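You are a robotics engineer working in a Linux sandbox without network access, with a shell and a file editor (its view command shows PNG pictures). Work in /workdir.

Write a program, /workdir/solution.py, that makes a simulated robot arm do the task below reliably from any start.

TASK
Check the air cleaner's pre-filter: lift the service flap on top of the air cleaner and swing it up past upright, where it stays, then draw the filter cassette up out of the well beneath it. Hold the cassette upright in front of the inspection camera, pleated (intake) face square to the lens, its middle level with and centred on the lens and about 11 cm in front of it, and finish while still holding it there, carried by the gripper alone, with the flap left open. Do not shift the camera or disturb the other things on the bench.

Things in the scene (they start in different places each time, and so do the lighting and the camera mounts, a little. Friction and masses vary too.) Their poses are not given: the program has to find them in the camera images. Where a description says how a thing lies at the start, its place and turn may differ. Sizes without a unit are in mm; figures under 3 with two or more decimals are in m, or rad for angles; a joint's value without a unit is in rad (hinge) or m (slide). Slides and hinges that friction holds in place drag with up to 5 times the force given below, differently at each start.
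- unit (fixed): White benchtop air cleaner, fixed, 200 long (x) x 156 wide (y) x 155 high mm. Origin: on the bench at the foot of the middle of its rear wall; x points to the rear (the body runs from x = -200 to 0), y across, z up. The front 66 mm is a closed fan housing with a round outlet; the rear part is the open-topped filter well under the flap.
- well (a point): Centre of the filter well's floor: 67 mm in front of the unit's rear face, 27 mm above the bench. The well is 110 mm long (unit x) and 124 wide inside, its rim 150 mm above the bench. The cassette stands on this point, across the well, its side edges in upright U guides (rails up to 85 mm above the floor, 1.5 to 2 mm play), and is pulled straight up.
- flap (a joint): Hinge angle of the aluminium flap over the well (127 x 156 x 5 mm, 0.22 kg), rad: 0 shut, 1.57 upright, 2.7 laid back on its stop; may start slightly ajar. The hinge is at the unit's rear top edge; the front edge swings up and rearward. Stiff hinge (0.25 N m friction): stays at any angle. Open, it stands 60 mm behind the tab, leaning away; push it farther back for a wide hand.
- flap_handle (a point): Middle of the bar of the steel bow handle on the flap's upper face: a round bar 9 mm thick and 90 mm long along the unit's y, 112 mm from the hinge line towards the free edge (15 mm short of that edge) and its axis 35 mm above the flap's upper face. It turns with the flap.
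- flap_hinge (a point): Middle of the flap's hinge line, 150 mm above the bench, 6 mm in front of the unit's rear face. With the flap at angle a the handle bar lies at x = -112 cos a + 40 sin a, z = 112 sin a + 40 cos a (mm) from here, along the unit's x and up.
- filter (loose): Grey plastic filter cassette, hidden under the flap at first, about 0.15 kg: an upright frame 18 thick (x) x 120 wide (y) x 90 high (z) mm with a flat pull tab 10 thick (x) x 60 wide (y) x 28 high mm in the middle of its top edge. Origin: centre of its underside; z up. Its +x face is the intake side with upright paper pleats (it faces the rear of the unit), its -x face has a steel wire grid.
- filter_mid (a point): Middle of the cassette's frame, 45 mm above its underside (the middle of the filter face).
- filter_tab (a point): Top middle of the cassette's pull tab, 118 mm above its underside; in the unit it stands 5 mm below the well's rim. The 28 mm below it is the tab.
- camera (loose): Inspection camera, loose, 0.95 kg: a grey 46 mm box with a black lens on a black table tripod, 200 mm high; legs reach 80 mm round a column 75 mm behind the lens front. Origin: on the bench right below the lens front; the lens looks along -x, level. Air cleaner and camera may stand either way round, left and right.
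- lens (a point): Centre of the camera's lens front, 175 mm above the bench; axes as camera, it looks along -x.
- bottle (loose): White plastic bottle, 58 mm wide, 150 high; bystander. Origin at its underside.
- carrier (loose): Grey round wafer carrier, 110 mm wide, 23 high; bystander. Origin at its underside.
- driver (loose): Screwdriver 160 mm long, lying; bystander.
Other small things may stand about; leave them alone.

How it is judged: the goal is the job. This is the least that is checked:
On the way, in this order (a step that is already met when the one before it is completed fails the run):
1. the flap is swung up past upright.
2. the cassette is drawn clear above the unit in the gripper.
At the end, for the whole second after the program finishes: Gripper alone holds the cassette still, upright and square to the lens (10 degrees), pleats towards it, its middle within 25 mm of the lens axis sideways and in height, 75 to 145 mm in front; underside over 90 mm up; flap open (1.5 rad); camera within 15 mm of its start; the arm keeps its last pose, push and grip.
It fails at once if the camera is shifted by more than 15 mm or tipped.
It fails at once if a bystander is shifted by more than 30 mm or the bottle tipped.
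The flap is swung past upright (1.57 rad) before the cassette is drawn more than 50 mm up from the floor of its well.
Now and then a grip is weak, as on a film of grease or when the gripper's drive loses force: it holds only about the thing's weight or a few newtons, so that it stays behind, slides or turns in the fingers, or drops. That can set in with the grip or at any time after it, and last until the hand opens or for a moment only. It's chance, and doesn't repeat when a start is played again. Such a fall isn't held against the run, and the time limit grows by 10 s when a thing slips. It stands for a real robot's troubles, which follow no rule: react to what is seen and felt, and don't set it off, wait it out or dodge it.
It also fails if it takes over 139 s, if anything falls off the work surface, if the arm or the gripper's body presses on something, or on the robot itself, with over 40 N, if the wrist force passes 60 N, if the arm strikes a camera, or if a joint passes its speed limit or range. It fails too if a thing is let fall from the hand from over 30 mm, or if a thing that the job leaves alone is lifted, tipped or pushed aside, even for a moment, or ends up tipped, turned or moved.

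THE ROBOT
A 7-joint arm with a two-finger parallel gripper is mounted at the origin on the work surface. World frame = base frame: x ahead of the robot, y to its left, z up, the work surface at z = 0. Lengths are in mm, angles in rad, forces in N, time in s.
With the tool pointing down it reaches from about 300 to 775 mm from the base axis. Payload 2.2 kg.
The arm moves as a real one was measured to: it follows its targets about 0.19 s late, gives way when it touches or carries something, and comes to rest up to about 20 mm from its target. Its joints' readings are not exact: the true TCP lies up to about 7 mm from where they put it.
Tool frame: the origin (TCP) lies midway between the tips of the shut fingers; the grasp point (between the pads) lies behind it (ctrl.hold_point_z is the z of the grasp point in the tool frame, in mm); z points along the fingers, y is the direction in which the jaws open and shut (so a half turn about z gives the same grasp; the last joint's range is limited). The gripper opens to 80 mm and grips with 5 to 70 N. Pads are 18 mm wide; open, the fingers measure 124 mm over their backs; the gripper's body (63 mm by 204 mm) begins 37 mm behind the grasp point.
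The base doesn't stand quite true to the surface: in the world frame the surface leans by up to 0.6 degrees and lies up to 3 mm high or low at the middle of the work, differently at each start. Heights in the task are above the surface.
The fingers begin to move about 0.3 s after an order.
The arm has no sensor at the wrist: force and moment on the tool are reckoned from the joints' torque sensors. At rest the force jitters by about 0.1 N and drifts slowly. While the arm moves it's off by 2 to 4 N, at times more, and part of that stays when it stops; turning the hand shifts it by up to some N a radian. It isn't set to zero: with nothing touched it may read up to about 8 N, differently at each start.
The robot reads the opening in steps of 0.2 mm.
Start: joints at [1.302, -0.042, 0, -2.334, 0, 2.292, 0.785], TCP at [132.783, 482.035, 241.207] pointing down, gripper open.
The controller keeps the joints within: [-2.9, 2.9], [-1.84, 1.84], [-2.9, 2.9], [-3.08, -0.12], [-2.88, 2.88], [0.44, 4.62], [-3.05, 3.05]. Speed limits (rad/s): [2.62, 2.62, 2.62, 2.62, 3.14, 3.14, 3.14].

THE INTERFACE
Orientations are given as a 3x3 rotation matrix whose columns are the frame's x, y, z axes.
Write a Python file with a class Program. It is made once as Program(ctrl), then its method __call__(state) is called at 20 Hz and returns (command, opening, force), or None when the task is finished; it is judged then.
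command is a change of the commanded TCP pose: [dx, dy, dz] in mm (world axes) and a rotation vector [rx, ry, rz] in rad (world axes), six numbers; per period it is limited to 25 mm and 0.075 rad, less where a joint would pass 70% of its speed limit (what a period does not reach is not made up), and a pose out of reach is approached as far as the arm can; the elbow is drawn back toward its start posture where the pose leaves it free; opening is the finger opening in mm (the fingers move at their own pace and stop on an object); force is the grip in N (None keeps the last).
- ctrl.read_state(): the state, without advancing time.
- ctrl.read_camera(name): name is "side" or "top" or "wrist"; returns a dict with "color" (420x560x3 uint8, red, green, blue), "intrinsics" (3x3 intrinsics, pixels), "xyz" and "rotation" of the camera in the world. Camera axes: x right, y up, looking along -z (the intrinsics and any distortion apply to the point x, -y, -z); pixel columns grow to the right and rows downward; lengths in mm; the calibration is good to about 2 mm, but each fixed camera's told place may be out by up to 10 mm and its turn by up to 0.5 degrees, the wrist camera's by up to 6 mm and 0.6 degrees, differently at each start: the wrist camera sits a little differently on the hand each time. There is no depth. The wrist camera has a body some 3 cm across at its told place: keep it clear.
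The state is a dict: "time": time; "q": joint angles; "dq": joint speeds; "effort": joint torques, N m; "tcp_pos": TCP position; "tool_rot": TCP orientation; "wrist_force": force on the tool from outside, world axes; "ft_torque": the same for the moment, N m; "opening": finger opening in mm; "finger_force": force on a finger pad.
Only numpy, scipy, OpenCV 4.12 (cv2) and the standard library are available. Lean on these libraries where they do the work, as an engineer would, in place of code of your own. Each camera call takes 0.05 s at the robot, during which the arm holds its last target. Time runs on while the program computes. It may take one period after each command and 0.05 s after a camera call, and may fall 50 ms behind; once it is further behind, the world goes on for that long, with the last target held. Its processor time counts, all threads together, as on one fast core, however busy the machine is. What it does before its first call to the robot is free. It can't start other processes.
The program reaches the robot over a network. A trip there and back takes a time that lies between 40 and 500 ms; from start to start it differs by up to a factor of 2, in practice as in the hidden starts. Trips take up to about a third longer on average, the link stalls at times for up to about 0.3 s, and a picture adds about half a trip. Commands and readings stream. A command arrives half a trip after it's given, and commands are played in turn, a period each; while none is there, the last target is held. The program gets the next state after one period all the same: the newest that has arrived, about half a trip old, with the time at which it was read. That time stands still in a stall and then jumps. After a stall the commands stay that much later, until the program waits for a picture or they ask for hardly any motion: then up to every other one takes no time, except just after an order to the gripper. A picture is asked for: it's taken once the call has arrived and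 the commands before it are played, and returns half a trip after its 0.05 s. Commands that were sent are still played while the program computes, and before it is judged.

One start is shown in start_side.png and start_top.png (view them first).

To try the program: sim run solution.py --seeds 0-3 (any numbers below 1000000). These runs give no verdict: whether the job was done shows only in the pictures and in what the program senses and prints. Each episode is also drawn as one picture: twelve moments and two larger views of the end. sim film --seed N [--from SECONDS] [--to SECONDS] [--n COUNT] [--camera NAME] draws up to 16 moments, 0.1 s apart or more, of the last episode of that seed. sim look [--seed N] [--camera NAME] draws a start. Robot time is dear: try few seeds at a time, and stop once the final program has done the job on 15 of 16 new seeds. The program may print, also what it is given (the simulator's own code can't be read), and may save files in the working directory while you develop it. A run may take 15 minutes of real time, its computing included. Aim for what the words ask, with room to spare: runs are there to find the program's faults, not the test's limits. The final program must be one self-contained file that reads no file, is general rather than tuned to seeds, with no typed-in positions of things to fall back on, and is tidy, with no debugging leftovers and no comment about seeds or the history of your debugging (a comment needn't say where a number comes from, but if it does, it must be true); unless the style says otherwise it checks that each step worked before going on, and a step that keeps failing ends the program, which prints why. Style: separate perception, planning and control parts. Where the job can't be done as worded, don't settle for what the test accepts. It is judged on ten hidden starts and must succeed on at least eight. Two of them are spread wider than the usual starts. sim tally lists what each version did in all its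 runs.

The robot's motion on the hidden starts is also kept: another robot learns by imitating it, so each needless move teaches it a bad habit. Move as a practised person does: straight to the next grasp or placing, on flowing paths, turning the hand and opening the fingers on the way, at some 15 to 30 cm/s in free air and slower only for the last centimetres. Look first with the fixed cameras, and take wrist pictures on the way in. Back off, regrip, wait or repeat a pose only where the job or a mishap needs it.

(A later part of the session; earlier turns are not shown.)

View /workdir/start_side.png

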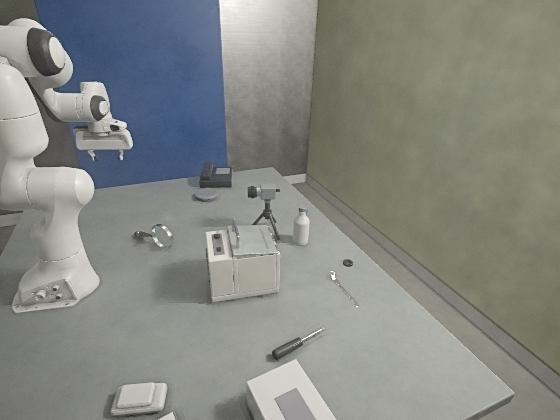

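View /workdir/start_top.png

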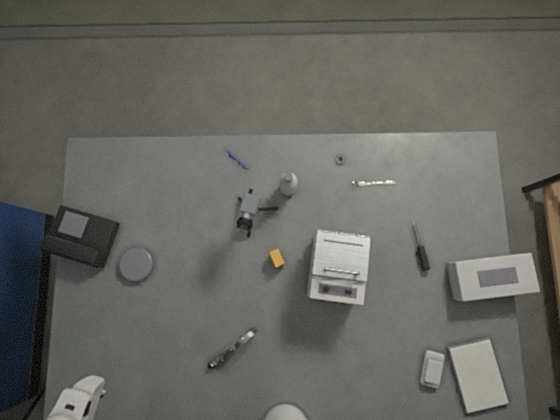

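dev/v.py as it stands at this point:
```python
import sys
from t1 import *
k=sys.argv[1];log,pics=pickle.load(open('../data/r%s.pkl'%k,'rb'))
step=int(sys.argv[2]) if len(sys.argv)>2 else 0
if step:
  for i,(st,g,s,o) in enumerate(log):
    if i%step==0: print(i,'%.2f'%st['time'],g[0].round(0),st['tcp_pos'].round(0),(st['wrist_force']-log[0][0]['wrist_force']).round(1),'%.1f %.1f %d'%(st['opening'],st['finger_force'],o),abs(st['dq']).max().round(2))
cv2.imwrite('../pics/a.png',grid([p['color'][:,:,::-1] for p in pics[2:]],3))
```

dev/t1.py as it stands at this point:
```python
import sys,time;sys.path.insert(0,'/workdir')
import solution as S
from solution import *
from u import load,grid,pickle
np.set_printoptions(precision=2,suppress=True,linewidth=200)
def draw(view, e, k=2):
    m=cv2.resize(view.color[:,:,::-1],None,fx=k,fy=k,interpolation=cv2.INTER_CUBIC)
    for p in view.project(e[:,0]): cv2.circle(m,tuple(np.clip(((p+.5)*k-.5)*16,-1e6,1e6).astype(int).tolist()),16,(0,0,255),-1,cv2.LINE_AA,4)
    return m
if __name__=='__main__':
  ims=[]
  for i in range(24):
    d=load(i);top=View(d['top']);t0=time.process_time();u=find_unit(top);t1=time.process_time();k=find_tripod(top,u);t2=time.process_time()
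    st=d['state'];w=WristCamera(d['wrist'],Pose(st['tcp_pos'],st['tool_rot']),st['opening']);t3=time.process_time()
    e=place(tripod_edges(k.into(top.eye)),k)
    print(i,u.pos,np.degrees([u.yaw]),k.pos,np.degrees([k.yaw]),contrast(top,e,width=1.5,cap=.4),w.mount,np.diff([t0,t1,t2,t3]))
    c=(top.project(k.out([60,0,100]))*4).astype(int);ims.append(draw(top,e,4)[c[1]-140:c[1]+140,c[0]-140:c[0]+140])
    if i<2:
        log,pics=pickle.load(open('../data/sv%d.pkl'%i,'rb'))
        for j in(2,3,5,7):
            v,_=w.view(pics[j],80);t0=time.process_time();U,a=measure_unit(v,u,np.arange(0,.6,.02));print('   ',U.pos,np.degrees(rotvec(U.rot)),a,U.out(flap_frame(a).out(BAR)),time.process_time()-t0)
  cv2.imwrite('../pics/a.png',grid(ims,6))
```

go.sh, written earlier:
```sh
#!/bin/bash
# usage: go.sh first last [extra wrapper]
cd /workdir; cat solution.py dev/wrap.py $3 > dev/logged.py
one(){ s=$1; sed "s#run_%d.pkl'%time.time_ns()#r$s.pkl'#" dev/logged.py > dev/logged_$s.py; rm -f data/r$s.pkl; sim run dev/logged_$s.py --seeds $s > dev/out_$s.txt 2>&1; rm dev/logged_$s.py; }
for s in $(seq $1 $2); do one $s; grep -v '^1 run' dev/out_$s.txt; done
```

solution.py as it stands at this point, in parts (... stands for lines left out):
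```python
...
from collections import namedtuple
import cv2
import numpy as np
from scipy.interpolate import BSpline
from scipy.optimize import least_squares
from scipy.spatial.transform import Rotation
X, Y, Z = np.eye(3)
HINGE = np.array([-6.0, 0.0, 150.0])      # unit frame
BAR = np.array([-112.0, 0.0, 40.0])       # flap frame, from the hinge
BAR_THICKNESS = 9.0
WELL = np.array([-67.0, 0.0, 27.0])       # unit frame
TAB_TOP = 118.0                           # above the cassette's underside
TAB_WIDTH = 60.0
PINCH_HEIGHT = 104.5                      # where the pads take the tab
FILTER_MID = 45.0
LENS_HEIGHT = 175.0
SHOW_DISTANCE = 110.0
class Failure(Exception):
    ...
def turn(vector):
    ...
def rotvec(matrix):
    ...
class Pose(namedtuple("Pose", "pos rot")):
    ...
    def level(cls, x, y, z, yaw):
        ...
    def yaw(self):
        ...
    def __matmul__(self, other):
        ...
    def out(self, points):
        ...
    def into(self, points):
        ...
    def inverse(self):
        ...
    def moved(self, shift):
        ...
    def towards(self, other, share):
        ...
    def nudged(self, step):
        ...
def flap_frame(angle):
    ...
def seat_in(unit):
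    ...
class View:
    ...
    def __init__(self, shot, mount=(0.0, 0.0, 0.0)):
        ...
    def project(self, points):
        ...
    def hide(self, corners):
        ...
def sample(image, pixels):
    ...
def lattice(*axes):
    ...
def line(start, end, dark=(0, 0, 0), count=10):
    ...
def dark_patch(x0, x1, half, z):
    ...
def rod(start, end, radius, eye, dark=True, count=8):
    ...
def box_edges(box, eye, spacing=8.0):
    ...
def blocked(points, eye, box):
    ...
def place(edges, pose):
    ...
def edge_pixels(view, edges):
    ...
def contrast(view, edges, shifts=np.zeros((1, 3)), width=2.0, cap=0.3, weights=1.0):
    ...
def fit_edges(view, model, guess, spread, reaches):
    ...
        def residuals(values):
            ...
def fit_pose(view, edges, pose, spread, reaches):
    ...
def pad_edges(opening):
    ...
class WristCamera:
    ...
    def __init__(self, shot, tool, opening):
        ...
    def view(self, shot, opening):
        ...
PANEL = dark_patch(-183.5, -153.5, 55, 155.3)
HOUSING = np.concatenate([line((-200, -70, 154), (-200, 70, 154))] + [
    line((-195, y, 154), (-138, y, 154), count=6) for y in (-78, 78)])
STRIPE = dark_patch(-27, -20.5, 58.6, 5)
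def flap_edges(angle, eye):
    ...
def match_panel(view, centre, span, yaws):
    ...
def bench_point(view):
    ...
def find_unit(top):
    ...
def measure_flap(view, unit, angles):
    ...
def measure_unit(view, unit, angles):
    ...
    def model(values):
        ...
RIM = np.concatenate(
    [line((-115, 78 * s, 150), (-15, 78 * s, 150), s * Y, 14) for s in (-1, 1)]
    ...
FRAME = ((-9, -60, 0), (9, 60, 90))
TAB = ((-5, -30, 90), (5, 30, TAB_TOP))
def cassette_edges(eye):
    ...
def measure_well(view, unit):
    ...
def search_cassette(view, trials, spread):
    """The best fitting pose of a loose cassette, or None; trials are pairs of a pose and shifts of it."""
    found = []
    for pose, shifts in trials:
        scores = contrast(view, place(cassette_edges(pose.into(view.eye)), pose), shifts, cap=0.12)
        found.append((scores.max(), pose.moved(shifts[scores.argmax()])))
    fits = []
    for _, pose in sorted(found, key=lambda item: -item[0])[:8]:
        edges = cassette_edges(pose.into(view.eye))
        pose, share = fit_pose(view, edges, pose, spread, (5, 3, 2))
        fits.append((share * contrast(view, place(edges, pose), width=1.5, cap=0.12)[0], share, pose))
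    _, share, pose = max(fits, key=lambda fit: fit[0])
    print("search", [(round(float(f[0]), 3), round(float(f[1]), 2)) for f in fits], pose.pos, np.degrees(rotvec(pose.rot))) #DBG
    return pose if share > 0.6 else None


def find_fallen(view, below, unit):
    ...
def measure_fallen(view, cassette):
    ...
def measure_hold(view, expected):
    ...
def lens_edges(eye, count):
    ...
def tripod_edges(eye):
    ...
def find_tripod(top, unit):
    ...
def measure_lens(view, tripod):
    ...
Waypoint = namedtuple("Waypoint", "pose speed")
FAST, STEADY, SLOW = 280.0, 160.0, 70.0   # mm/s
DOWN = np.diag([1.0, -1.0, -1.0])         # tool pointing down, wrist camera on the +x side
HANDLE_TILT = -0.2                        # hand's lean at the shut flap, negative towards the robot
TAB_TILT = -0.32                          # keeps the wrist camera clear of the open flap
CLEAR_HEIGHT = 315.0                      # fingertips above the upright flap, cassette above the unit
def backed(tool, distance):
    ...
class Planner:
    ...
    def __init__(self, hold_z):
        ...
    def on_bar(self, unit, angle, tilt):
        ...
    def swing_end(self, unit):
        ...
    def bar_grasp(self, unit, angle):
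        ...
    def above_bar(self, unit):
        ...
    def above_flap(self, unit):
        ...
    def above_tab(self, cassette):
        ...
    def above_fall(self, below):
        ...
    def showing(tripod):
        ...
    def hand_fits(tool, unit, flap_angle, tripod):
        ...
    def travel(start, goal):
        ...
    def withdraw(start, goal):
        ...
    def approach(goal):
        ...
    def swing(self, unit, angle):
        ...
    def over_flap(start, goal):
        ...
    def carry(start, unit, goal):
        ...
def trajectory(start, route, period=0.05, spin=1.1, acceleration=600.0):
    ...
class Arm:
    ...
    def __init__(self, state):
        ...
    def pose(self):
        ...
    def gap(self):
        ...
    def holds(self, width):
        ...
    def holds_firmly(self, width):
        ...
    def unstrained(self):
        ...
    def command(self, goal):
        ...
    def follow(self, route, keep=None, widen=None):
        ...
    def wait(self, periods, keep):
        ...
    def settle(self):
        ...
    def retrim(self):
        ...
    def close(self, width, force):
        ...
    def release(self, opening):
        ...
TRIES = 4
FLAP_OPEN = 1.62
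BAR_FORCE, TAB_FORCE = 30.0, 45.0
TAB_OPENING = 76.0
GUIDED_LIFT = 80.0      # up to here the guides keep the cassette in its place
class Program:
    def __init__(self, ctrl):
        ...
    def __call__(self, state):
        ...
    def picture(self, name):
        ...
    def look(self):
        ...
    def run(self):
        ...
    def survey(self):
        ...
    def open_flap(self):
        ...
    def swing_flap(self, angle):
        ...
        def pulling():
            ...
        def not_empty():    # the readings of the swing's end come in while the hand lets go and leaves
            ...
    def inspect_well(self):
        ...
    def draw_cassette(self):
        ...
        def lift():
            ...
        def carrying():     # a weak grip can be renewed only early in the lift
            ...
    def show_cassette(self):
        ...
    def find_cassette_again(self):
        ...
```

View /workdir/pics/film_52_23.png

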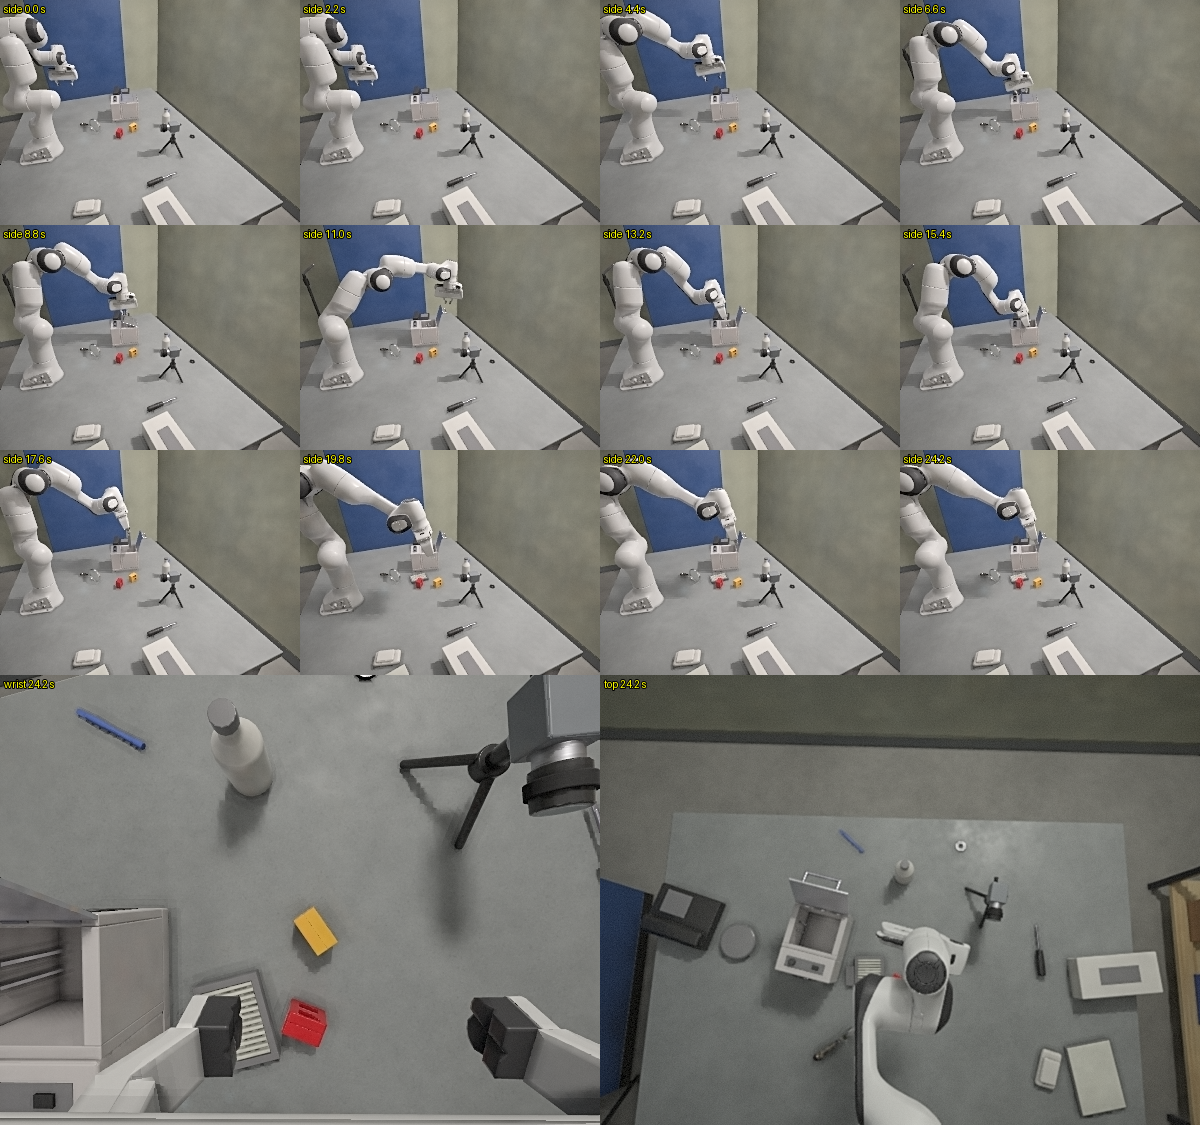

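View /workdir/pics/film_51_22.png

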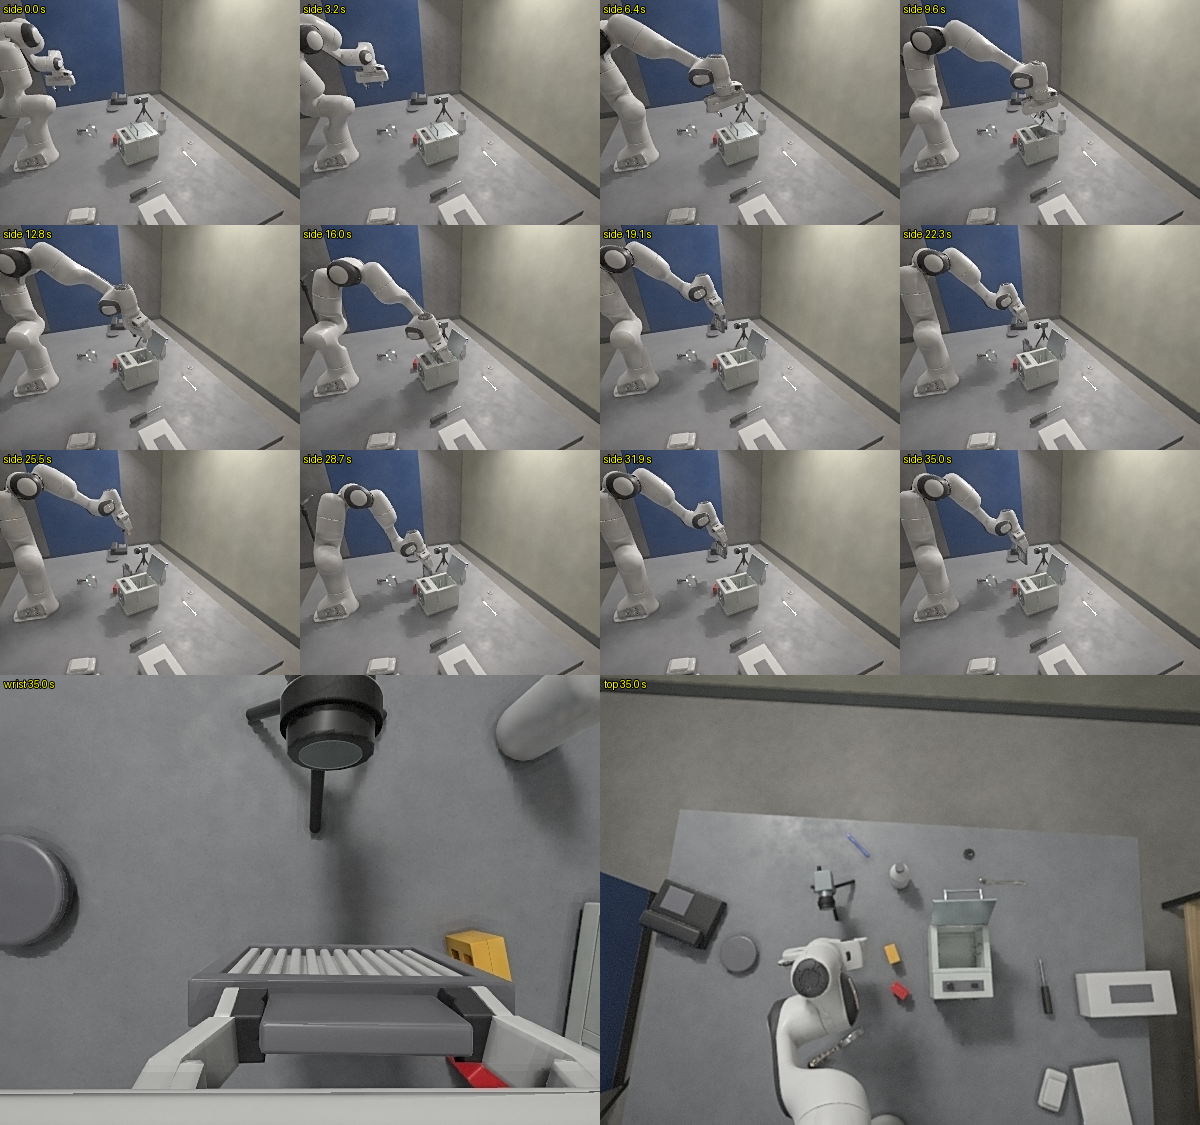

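```bash
cd /workdir; sed -i 's/    return pose if share > 0.6 else None/    return pose if share > 0.68 else None/' solution.py; cd dev; cat > bar.py <<'E'
_Q=Program
class Program(_Q):
    def __call__(s,st):
        r=_Q.__call__(s,st)
        if r is None: return r
        a=s.arm
        if not hasattr(s,'_n'): s._n=0
        if a.force==30 and a.opening==0 and a.holds_firmly(9) or s._n: s._n+=1
        c=np.array(r[0])
        if DROP+5<=s._n<DROP+9: c[2]+=7
        if DROP+45<=s._n<DROP+49: c[2]-=7
        if DROP<=s._n<DROP+5: return c,20,r[2]
        return c,r[1],r[2]
E
for p in "25 7" "26 17"; do set -- $p; (echo "DROP=$2"; cat bar.py) > d.py; ./go.sh $1 $1 dev/d.py; done;  (echo "DROP=23"; cat drop.py) > d.py; ./go.sh 21 21 dev/d.py
```

```text
seed 25: ran (29.88 s, 0.57 s of it while the program computed)
  peaks (forces smoothed over 0.04 s; joint_speed as a share of its limit): {'wrist_N': 12.54, 'joint_speed': 0.56}
  printed:
    unit [598.3  158.96   4.58] [-0.   -0.   -0.09] 0.09524064961668734 0.8278
    bar True 8.398 [-2.61 -2.05  0.07]
    The flap is not known to be open: looking at it from above.
    unit [598.64 154.89   3.01] [-0.   -0.   -0.09] 0.4939926135322908 0.8278
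    bar True 8.398 [-2.38 -1.75  3.78]
    well [596.99 163.64   5.51] 1.7799999999999978 [-67.59  -2.18  26.99]
    tab True 59.526999999999994 [0.27 0.21 2.82]
    The wrist view is unclear: going by the earlier measurements.
    end 23.1535005569458 pinch [  0.    0.  104.5] mid [-112.37    4.57  175.58] [1.34 0.68 0.4 ]
    Done: the cassette is held in front of the lens.
       grip 7.41 firm gap 8.4 f 30.0 z 196
       grip 8.84 weak gap 16.1 f 3.6 z 227
       grip 8.90 - gap 19.0 f 3.6 z 237
       grip 14.44 firm gap 8.4 f 30.0 z 236
       grip 21.14 none gap 76.1 f 0.1 z 133
       grip 21.55 firm gap 59.5 f 45.0 z 131
seed 25 drawn, picture: /workdir/pics/film_54_25.png
seed 26: ran (22.92 s, 0.44 s of it while the program computed)
  peaks (forces smoothed over 0.04 s; joint_speed as a share of its limit): {'wrist_N': 12.85, 'joint_speed': 0.53}
  printed:
    unit [618.92 174.22   0.08] [-0.   -0.    0.11] 0.05633811967053722 0.7888666666666666
    bar True 8.398 [-2.89 -0.1   1.01]
    well [614.4  180.33  -0.74] 1.8249999999999975 [-64.81   0.31  27.04]
    tab True 59.526999999999994 [-0.79 -1.08  3.19]
    end 44.99225378036499 pinch [  2.96  -0.61 108.95] mid [-112.68    3.19  172.88] [ 0.08 -0.17  0.07]
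    Done: the cassette is held in front of the lens.
       grip 7.42 firm gap 8.4 f 30.0 z 188
       grip 14.57 none gap 76.1 f 0.0 z 125
seed 26 drawn, picture: /workdir/pics/film_55_26.png
seed 21: ran (36.67 s, 6.27 s of it while the program computed)
  peaks (forces smoothed over 0.04 s; joint_speed as a share of its limit): {'wrist_N': 14.77, 'joint_speed': 0.57}
  printed:
    unit [637.38 207.71   5.75] [-0.   -0.   -0.25] 0.018312856836233998 0.6388666666666667
    bar True 8.398 [-3.9   2.4  -0.41]
    well [634.03 211.19   5.27] 1.8699999999999972 [-66.3    0.73  26.9 ]
    tab True 59.526999999999994 [ 0.34 -1.57  3.96]
    The grip on the tab is not sound: taking it again.
    tab True 59.526999999999994 [ 3.84 -0.18  4.54]
    The cassette is not in the fingers: going back for it.
    search [(0.05, 0.6), (0.05, 0.63), (0.058, 0.68), (0.051, 0.65), (0.062, 0.73), (0.047, 0.62), (0.059, 0.71), (0.059, 0.74)] [561.8  204.67 102.64] [-38.16   5.   -15.23]
    search [(0.075, 0.82), (0.067, 0.76), (0.047, 0.58)] [568.41 199.13 116.43] [-38.34   3.09 -14.95]
    tab False 54.586999999999996 [ 6.95 14.44 26.37]
    The cassette is not in the fingers: going back for it.
    search [(0.067, 0.71), (0.076, 0.81), (0.063, 0.72), (0.057, 0.72), (0.061, 0.69), (0.084, 0.83), (0.057, 0.69), (0.063, 0.76)] [619.45 226.5    1.83] [  0.14   2.68 -14.11]
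    Stopped: the cassette fell where the hand cannot get at its tab
       grip 6.44 firm gap 8.4 f 30.0 z 188
       grip 13.68 weak gap 59.8 f 18.9 z 132
       grip 13.82 - gap 60.0 f 5.8 z 132
       grip 28.32 - gap 54.6 f 6.2 z 218
seed 21 drawn, picture: /workdir/pics/film_56_21.png
```

```bash
cd /workdir/dev; python3 v.py 25 3 | tail -42; cp ../pics/a.png ../pics/b.png;  python3 v.py 21 3 | sed -n '112,150p'; python3 -c "
from t1 import *
log,p=pickle.load(open('../data/r21.pkl','rb'))
for st,g,s,o in log[330:450:6]: print(round(st['time'],1),st['q'],st['dq'],s[0]-g[0])"
```

View /workdir/pics/film_54_25.png

View /workdir/pics/a.png

```text
321 20.86 [532. 167. 128.] [517. 163. 159.] [-0.2  0.4  1.5] 76.1 0.0 0 0.49
324 21.00 [532. 167. 128.] [525. 162. 141.] [-0.8  0.3  1.4] 76.1 0.0 0 0.33
327 21.14 [532. 167. 128.] [530. 164. 133.] [-1.   1.2  2.8] 76.1 0.1 0 0.13
330 21.31 [532. 167. 128.] [531. 165. 130.] [-1.5  0.9  2.8] 76.1 0.3 0 0.08
333 21.43 [532. 167. 128.] [531. 165. 130.] [-1.2  0.6  2.4] 69.2 0.0 0 0.07
336 21.60 [532. 167. 131.] [532. 167. 131.] [-1.   0.7  1.9] 59.5 44.9 0 0.06
339 21.70 [532. 167. 142.] [532. 167. 131.] [-1.7  2.9  0.9] 59.5 45.0 0 0.05
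342 21.90 [532. 167. 153.] [532. 167. 131.] [-0.9  1.3  1. ] 59.8 23.2 0 0.06
345 22.02 [531. 167. 166.] [532. 167. 131.] [-1.1  1.2  1. ] 59.8 23.2 0 0.06
348 22.20 [531. 167. 180.] [532. 167. 131.] [-1.  1.  1.] 59.8 23.2 0 0.06
351 22.32 [531. 167. 196.] [533. 167. 131.] [-1.2  0.6  0.8] 59.8 23.2 0 0.07
354 22.51 [531. 167. 214.] [534. 167. 132.] [-1.4  0.1 -0.9] 59.8 23.2 0 0.12
357 22.65 [531. 167. 235.] [536. 168. 137.] [-1.7 -0.1 -0.8] 59.8 23.2 0 0.17
360 22.79 [531. 168. 258.] [538. 167. 147.] [-1.6  0.3 -1.1] 59.8 23.2 0 0.19
363 22.96 [531. 168. 281.] [539. 167. 162.] [-0.8  1.2 -0.7] 59.8 23.2 0 0.23
366 23.07 [529. 159. 303.] [540. 167. 175.] [-0.8  1.4 -1.1] 59.8 23.2 0 0.25
369 23.23 [525. 136. 314.] [540. 167. 193.] [-1.1  0.3 -1.9] 59.8 23.2 0 0.29
372 23.38 [520. 108. 318.] [540. 167. 212.] [-0.8  0.6 -0.6] 59.8 23.2 0 0.33
375 23.55 [514.  76. 318.] [541. 167. 236.] [-1.4  0.6  0.2] 59.8 23.2 0 0.38
378 23.69 [507.  41. 316.] [541. 167. 258.] [-1.   0.6 -0.7] 59.8 23.2 0 0.4
381 23.82 [500.   3. 315.] [541. 165. 279.] [-1.1  1.6 -0.7] 59.8 23.2 0 0.35
384 24.00 [493. -36. 313.] [538. 155. 302.] [-1.3  2.4 -0.1] 59.8 23.2 0 0.51
387 24.10 [485. -76. 311.] [538. 140. 311.] [-0.8  1.8  0.1] 59.8 23.2 0 0.62
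390 24.31 [ 477. -117.  309.] [533.  94. 314.] [-1.7  1.   0.5] 59.8 23.2 0 0.74
393 24.43 [ 470. -158.  306.] [527.  63. 312.] [-1.2  1.5 -0.5] 59.8 23.2 0 0.78
396 24.56 [ 462. -199.  304.] [520.  32. 311.] [ 0.1  0.7 -0.8] 59.8 23.2 0 0.81
399 24.71 [ 455. -240.  300.] [512.  -6. 310.] [-0.7  1.6 -1.1] 59.8 23.2 0 0.85
402 24.82 [ 449. -279.  294.] [506. -35. 309.] [-0.  2. -1.] 59.8 23.2 0 0.87
405 25.04 [ 445. -307.  286.] [493. -96. 306.] [-0.7  1.8  0.2] 59.8 23.2 0 0.91
408 25.14 [ 446. -319.  276.] [ 486. -124.  304.] [-1.2  1.1 -0.1] 59.8 23.2 0 0.92
411 25.32 [ 446. -319.  274.] [ 472. -171.  301.] [-0.6  0.6 -0.2] 59.8 23.2 0 0.94
414 26.35 [ 447. -319.  273.] [ 448. -315.  269.] [-1.3  1.1 -0.4] 59.8 23.2 0 0.01
417 26.52 [ 449. -321.  264.] [ 448. -316.  270.] [-1.5  1.3 -0.3] 59.8 23.2 0 0.01
420 26.68 [ 454. -325.  244.] [ 448. -316.  270.] [-1.5  1.1 -0.3] 59.8 23.2 0 0.0
423 26.83 [ 459. -328.  227.] [ 448. -316.  270.] [-1.4  1.3 -0.4] 59.8 23.2 0 0.0
426 26.98 [ 461. -329.  222.] [ 448. -316.  270.] [-1.6  1.1 -0.3] 59.8 23.2 0 0.13
429 27.12 [ 461. -329.  222.] [ 448. -316.  271.] [-1.2  1.2 -0.3] 59.8 23.2 0 0.19
432 27.30 [ 461. -329.  222.] [ 449. -318.  267.] [-1.3  1.2  1.3] 59.8 23.2 0 0.33
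435 27.44 [ 461. -329.  222.] [ 450. -320.  254.] [-0.7  1.2  0. ] 59.8 23.2 0 0.35
438 27.58 [ 461. -329.  222.] [ 452. -323.  240.] [-0.9  0.6 -1. ] 59.8 23.2 0 0.31
441 27.74 [ 461. -329.  222.] [ 456. -324.  227.] [-1.   0.8 -1.4] 59.8 23.2 0 0.22
444 27.86 [ 461. -329.  222.] [ 457. -325.  223.] [-1.2  1.  -0.6] 59.8 23.2 0 0.2
333 19.33 [516.  60. 313.] [526.  61. 315.] [ 1.5 -1.4  0.3] 19.5 0.0 76 0.09
336 19.48 [516.  60. 313.] [525.  63. 315.] [ 1.8 -1.1  0.7] 33.6 0.0 76 0.09
339 19.60 [516.  60. 313.] [525.  63. 315.] [ 1.9 -1.5  0.5] 45.9 0.0 76 0.09
342 19.76 [516.  60. 313.] [525.  62. 315.] [ 2.  -1.5  0.7] 61.8 0.0 76 0.09
345 19.91 [517.  61. 315.] [525.  62. 315.] [ 2.1 -1.5  0.7] 74.6 0.0 76 0.08
348 20.07 [521.  67. 329.] [525.  62. 315.] [ 2.1 -1.5  0.7] 75.8 0.0 76 0.08
351 20.18 [529.  78. 352.] [525.  62. 315.] [ 1.9 -1.4  0.7] 76.1 0.0 76 0.07
354 20.35 [546. 103. 375.] [525.  62. 315.] [ 2.  -1.4  0.5] 76.1 0.0 76 0.07
357 20.52 [567. 127. 364.] [525.  63. 315.] [ 2.  -1.7  0.4] 76.1 0.0 76 0.07
360 20.68 [577. 131. 343.] [526.  67. 320.] [ 1.4 -1.6 -0.5] 76.1 0.0 76 0.1
363 20.82 [581. 130. 333.] [532.  75. 337.] [ 1.2 -1.5 -0.5] 76.1 0.0 76 0.4
366 24.35 [581. 133. 333.] [582. 133. 333.] [-0.1 -0.5  0.6] 76.1 0.0 76 0.0
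369 24.49 [579. 148. 332.] [582. 133. 333.] [-0.2 -0.6  0.6] 76.1 0.0 76 0.0
372 24.62 [577. 175. 329.] [582. 133. 333.] [-0.  -0.5  0.6] 76.1 0.0 76 0.0
375 24.75 [574. 213. 320.] [582. 133. 333.] [-0.2 -0.6  0.5] 76.1 0.0 76 0.0
378 24.95 [570. 252. 306.] [582. 134. 334.] [-0.1 -1.2  0.7] 76.1 0.0 76 0.2
381 25.07 [567. 288. 289.] [581. 139. 334.] [ 0.7 -2.6  1.2] 76.1 0.0 76 0.44
384 25.23 [566. 315. 265.] [576. 163. 332.] [ 1.  -2.9  0.9] 76.1 0.0 76 0.76
387 25.39 [568. 317. 243.] [568. 204. 326.] [ 0.3 -2.2  0.7] 76.1 0.0 76 0.98
390 25.52 [569. 311. 234.] [563. 238. 316.] [ 0.9 -1.5  1.4] 76.1 0.0 76 1.0
393 26.36 [569. 310. 234.] [574. 310. 230.] [ 0.6 -1.7  1. ] 76.1 0.0 76 0.05
396 26.52 [569. 310. 234.] [575. 312. 232.] [ 0.4 -2.   0.8] 76.1 0.0 76 0.01
399 26.67 [571. 304. 233.] [574. 313. 232.] [ 0.3 -1.9  0.7] 76.1 0.0 76 0.0
402 26.82 [576. 287. 225.] [574. 313. 232.] [ 0.3 -1.8  0.7] 76.1 0.0 76 0.01
405 26.93 [580. 271. 208.] [575. 312. 232.] [ 0.5 -1.8  0.7] 76.1 0.0 76 0.09
408 27.12 [582. 262. 198.] [576. 311. 234.] [-0.  -1.6  0.7] 76.1 0.0 76 0.12
411 27.23 [584. 257. 192.] [577. 309. 235.] [ 0.3 -1.   1.4] 76.1 0.0 76 0.15
414 27.40 [584. 257. 192.] [580. 298. 230.] [ 0.3 -1.4  2.3] 76.1 0.0 0 0.26
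417 27.54 [584. 257. 192.] [584. 282. 215.] [ 0.2 -1.9  0.4] 76.1 0.0 0 0.3
420 27.72 [584. 257. 192.] [589. 278. 213.] [1.1 5.5 8.6] 76.1 5.6 0 0.13
423 27.86 [584. 257. 192.] [591. 277. 213.] [ 1.3  6.6 10. ] 76.1 6.4 0 0.09
426 28.00 [584. 257. 192.] [592. 277. 213.] [1.2 6.8 9.6] 76.1 6.3 0 0.07
429 28.16 [584. 257. 192.] [592. 275. 214.] [ 1.1  3.2 13.1] 69.9 6.5 0 0.13
432 28.32 [584. 257. 192.] [594. 269. 218.] [ 2.1  0.8 14.2] 54.6 6.2 76 0.09
435 28.46 [584. 257. 192.] [595. 269. 218.] [4.2 6.3 6.2] 40.5 9.9 76 0.18
438 28.59 [584. 257. 192.] [592. 273. 212.] [3.2 5.2 4.6] 27.2 8.1 76 0.07
441 28.76 [584. 257. 192.] [589. 273. 207.] [5.2 6.5 5. ] 10.9 15.6 76 0.1
444 28.92 [584. 257. 192.] [590. 275. 207.] [3.5 4.2 3.6] 1.0 11.8 76 0.05
447 29.06 [584. 257. 192.] [589. 266. 203.] [ 1.7 -2.8  0.2] 2.0 0.0 76 0.14
19.2 [ 0.38 -0.19 -0.24 -2.38 -0.31  2.48  1.42] [-0.02 -0.08  0.   -0.09  0.03  0.03 -0.05] [4.88 1.07 5.27]
19.5 [ 0.37 -0.19 -0.22 -2.39 -0.3   2.48  1.42] [-0.09 -0.    0.09 -0.    0.03  0.   -0.02] [4.88 1.07 5.27]
19.8 [ 0.34 -0.19 -0.2  -2.39 -0.29  2.49  1.41] [-0.09 -0.    0.08 -0.    0.03  0.01 -0.03] [4.88 1.07 5.27]
20.1 [ 0.32 -0.19 -0.17 -2.39 -0.28  2.49  1.41] [-0.08  0.    0.08 -0.    0.03  0.   -0.02] [4.88 1.07 5.27]
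20.4 [ 0.3  -0.19 -0.15 -2.39 -0.28  2.49  1.4 ] [-0.07 -0.    0.07 -0.    0.02  0.   -0.02] [4.88 1.07 5.27]
20.7 [ 0.28 -0.19 -0.13 -2.39 -0.26  2.49  1.4 ] [-0.03 -0.03  0.1   0.1   0.06 -0.   -0.  ] [4.88 1.07 5.27]
24.4 [ 0.28 -0.   -0.02 -2.13 -0.24  2.4   1.47] [ 0. -0.  0. -0.  0.  0. -0.] [4.88 1.07 5.27]
24.6 [ 0.28 -0.   -0.02 -2.13 -0.24  2.4   1.47] [ 0. -0.  0.  0. -0. -0. -0.] [4.88 1.07 5.27]
24.9 [ 0.28 -0.   -0.02 -2.12 -0.25  2.4   1.47] [-0.    0.01  0.05  0.02 -0.2  -0.    0.16] [4.88 1.07 5.27]
25.2 [ 0.32  0.03  0.03 -2.07 -0.37  2.29  1.59] [ 0.32  0.3   0.23  0.44 -0.61 -0.76  0.65] [4.88 1.07 5.27]
25.5 [ 0.46  0.19  0.08 -1.87 -0.53  2.01  1.77] [ 0.56  0.74  0.09  0.84 -0.43 -1.    0.44] [4.88 1.07 5.27]
26.5 [ 0.68  0.61  0.   -1.47 -0.64  1.69  1.86] [ 0.01  0.    0.    0.01  0.   -0.   -0.  ] [4.88 1.07 5.27]
26.8 [ 0.69  0.61  0.   -1.47 -0.64  1.69  1.86] [ 0.01 -0.   -0.01 -0.    0.    0.   -0.  ] [1.68 0.06 6.32]
27.1 [ 0.71  0.61 -0.02 -1.47 -0.64  1.69  1.86] [ 0.1  -0.   -0.12  0.   -0.   -0.   -0.  ] [-0.46 -0.61  7.01]
27.4 [ 0.73  0.61 -0.07 -1.49 -0.64  1.71  1.86] [ 0.01 -0.   -0.2  -0.24  0.    0.26 -0.  ] [-0.46 -0.61  7.01]
27.7 [ 0.73  0.6  -0.12 -1.55 -0.65  1.78  1.86] [ 0.05 -0.03 -0.08 -0.06 -0.01  0.13 -0.  ] [-0.46 -0.61  7.01]
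28.0 [ 0.75  0.6  -0.14 -1.56 -0.65  1.81  1.86] [ 0.06  0.   -0.07 -0.02  0.    0.04  0.  ] [-0.46 -0.61  7.01]
28.3 [ 0.77  0.59 -0.17 -1.57 -0.65  1.81  1.85] [ 0.02 -0.05 -0.09 -0.04  0.    0.   -0.04] [-0.46 -0.61  7.01]
28.6 [ 0.78  0.59 -0.18 -1.59 -0.65  1.84  1.85] [ 0.06  0.01 -0.01 -0.07  0.03  0.02 -0.  ] [-0.46 -0.61  7.01]
28.9 [ 0.79  0.59 -0.19 -1.6  -0.64  1.85  1.85] [ 0.04  0.   -0.05 -0.01  0.04  0.    0.  ] [-0.46 -0.61  7.01]
```

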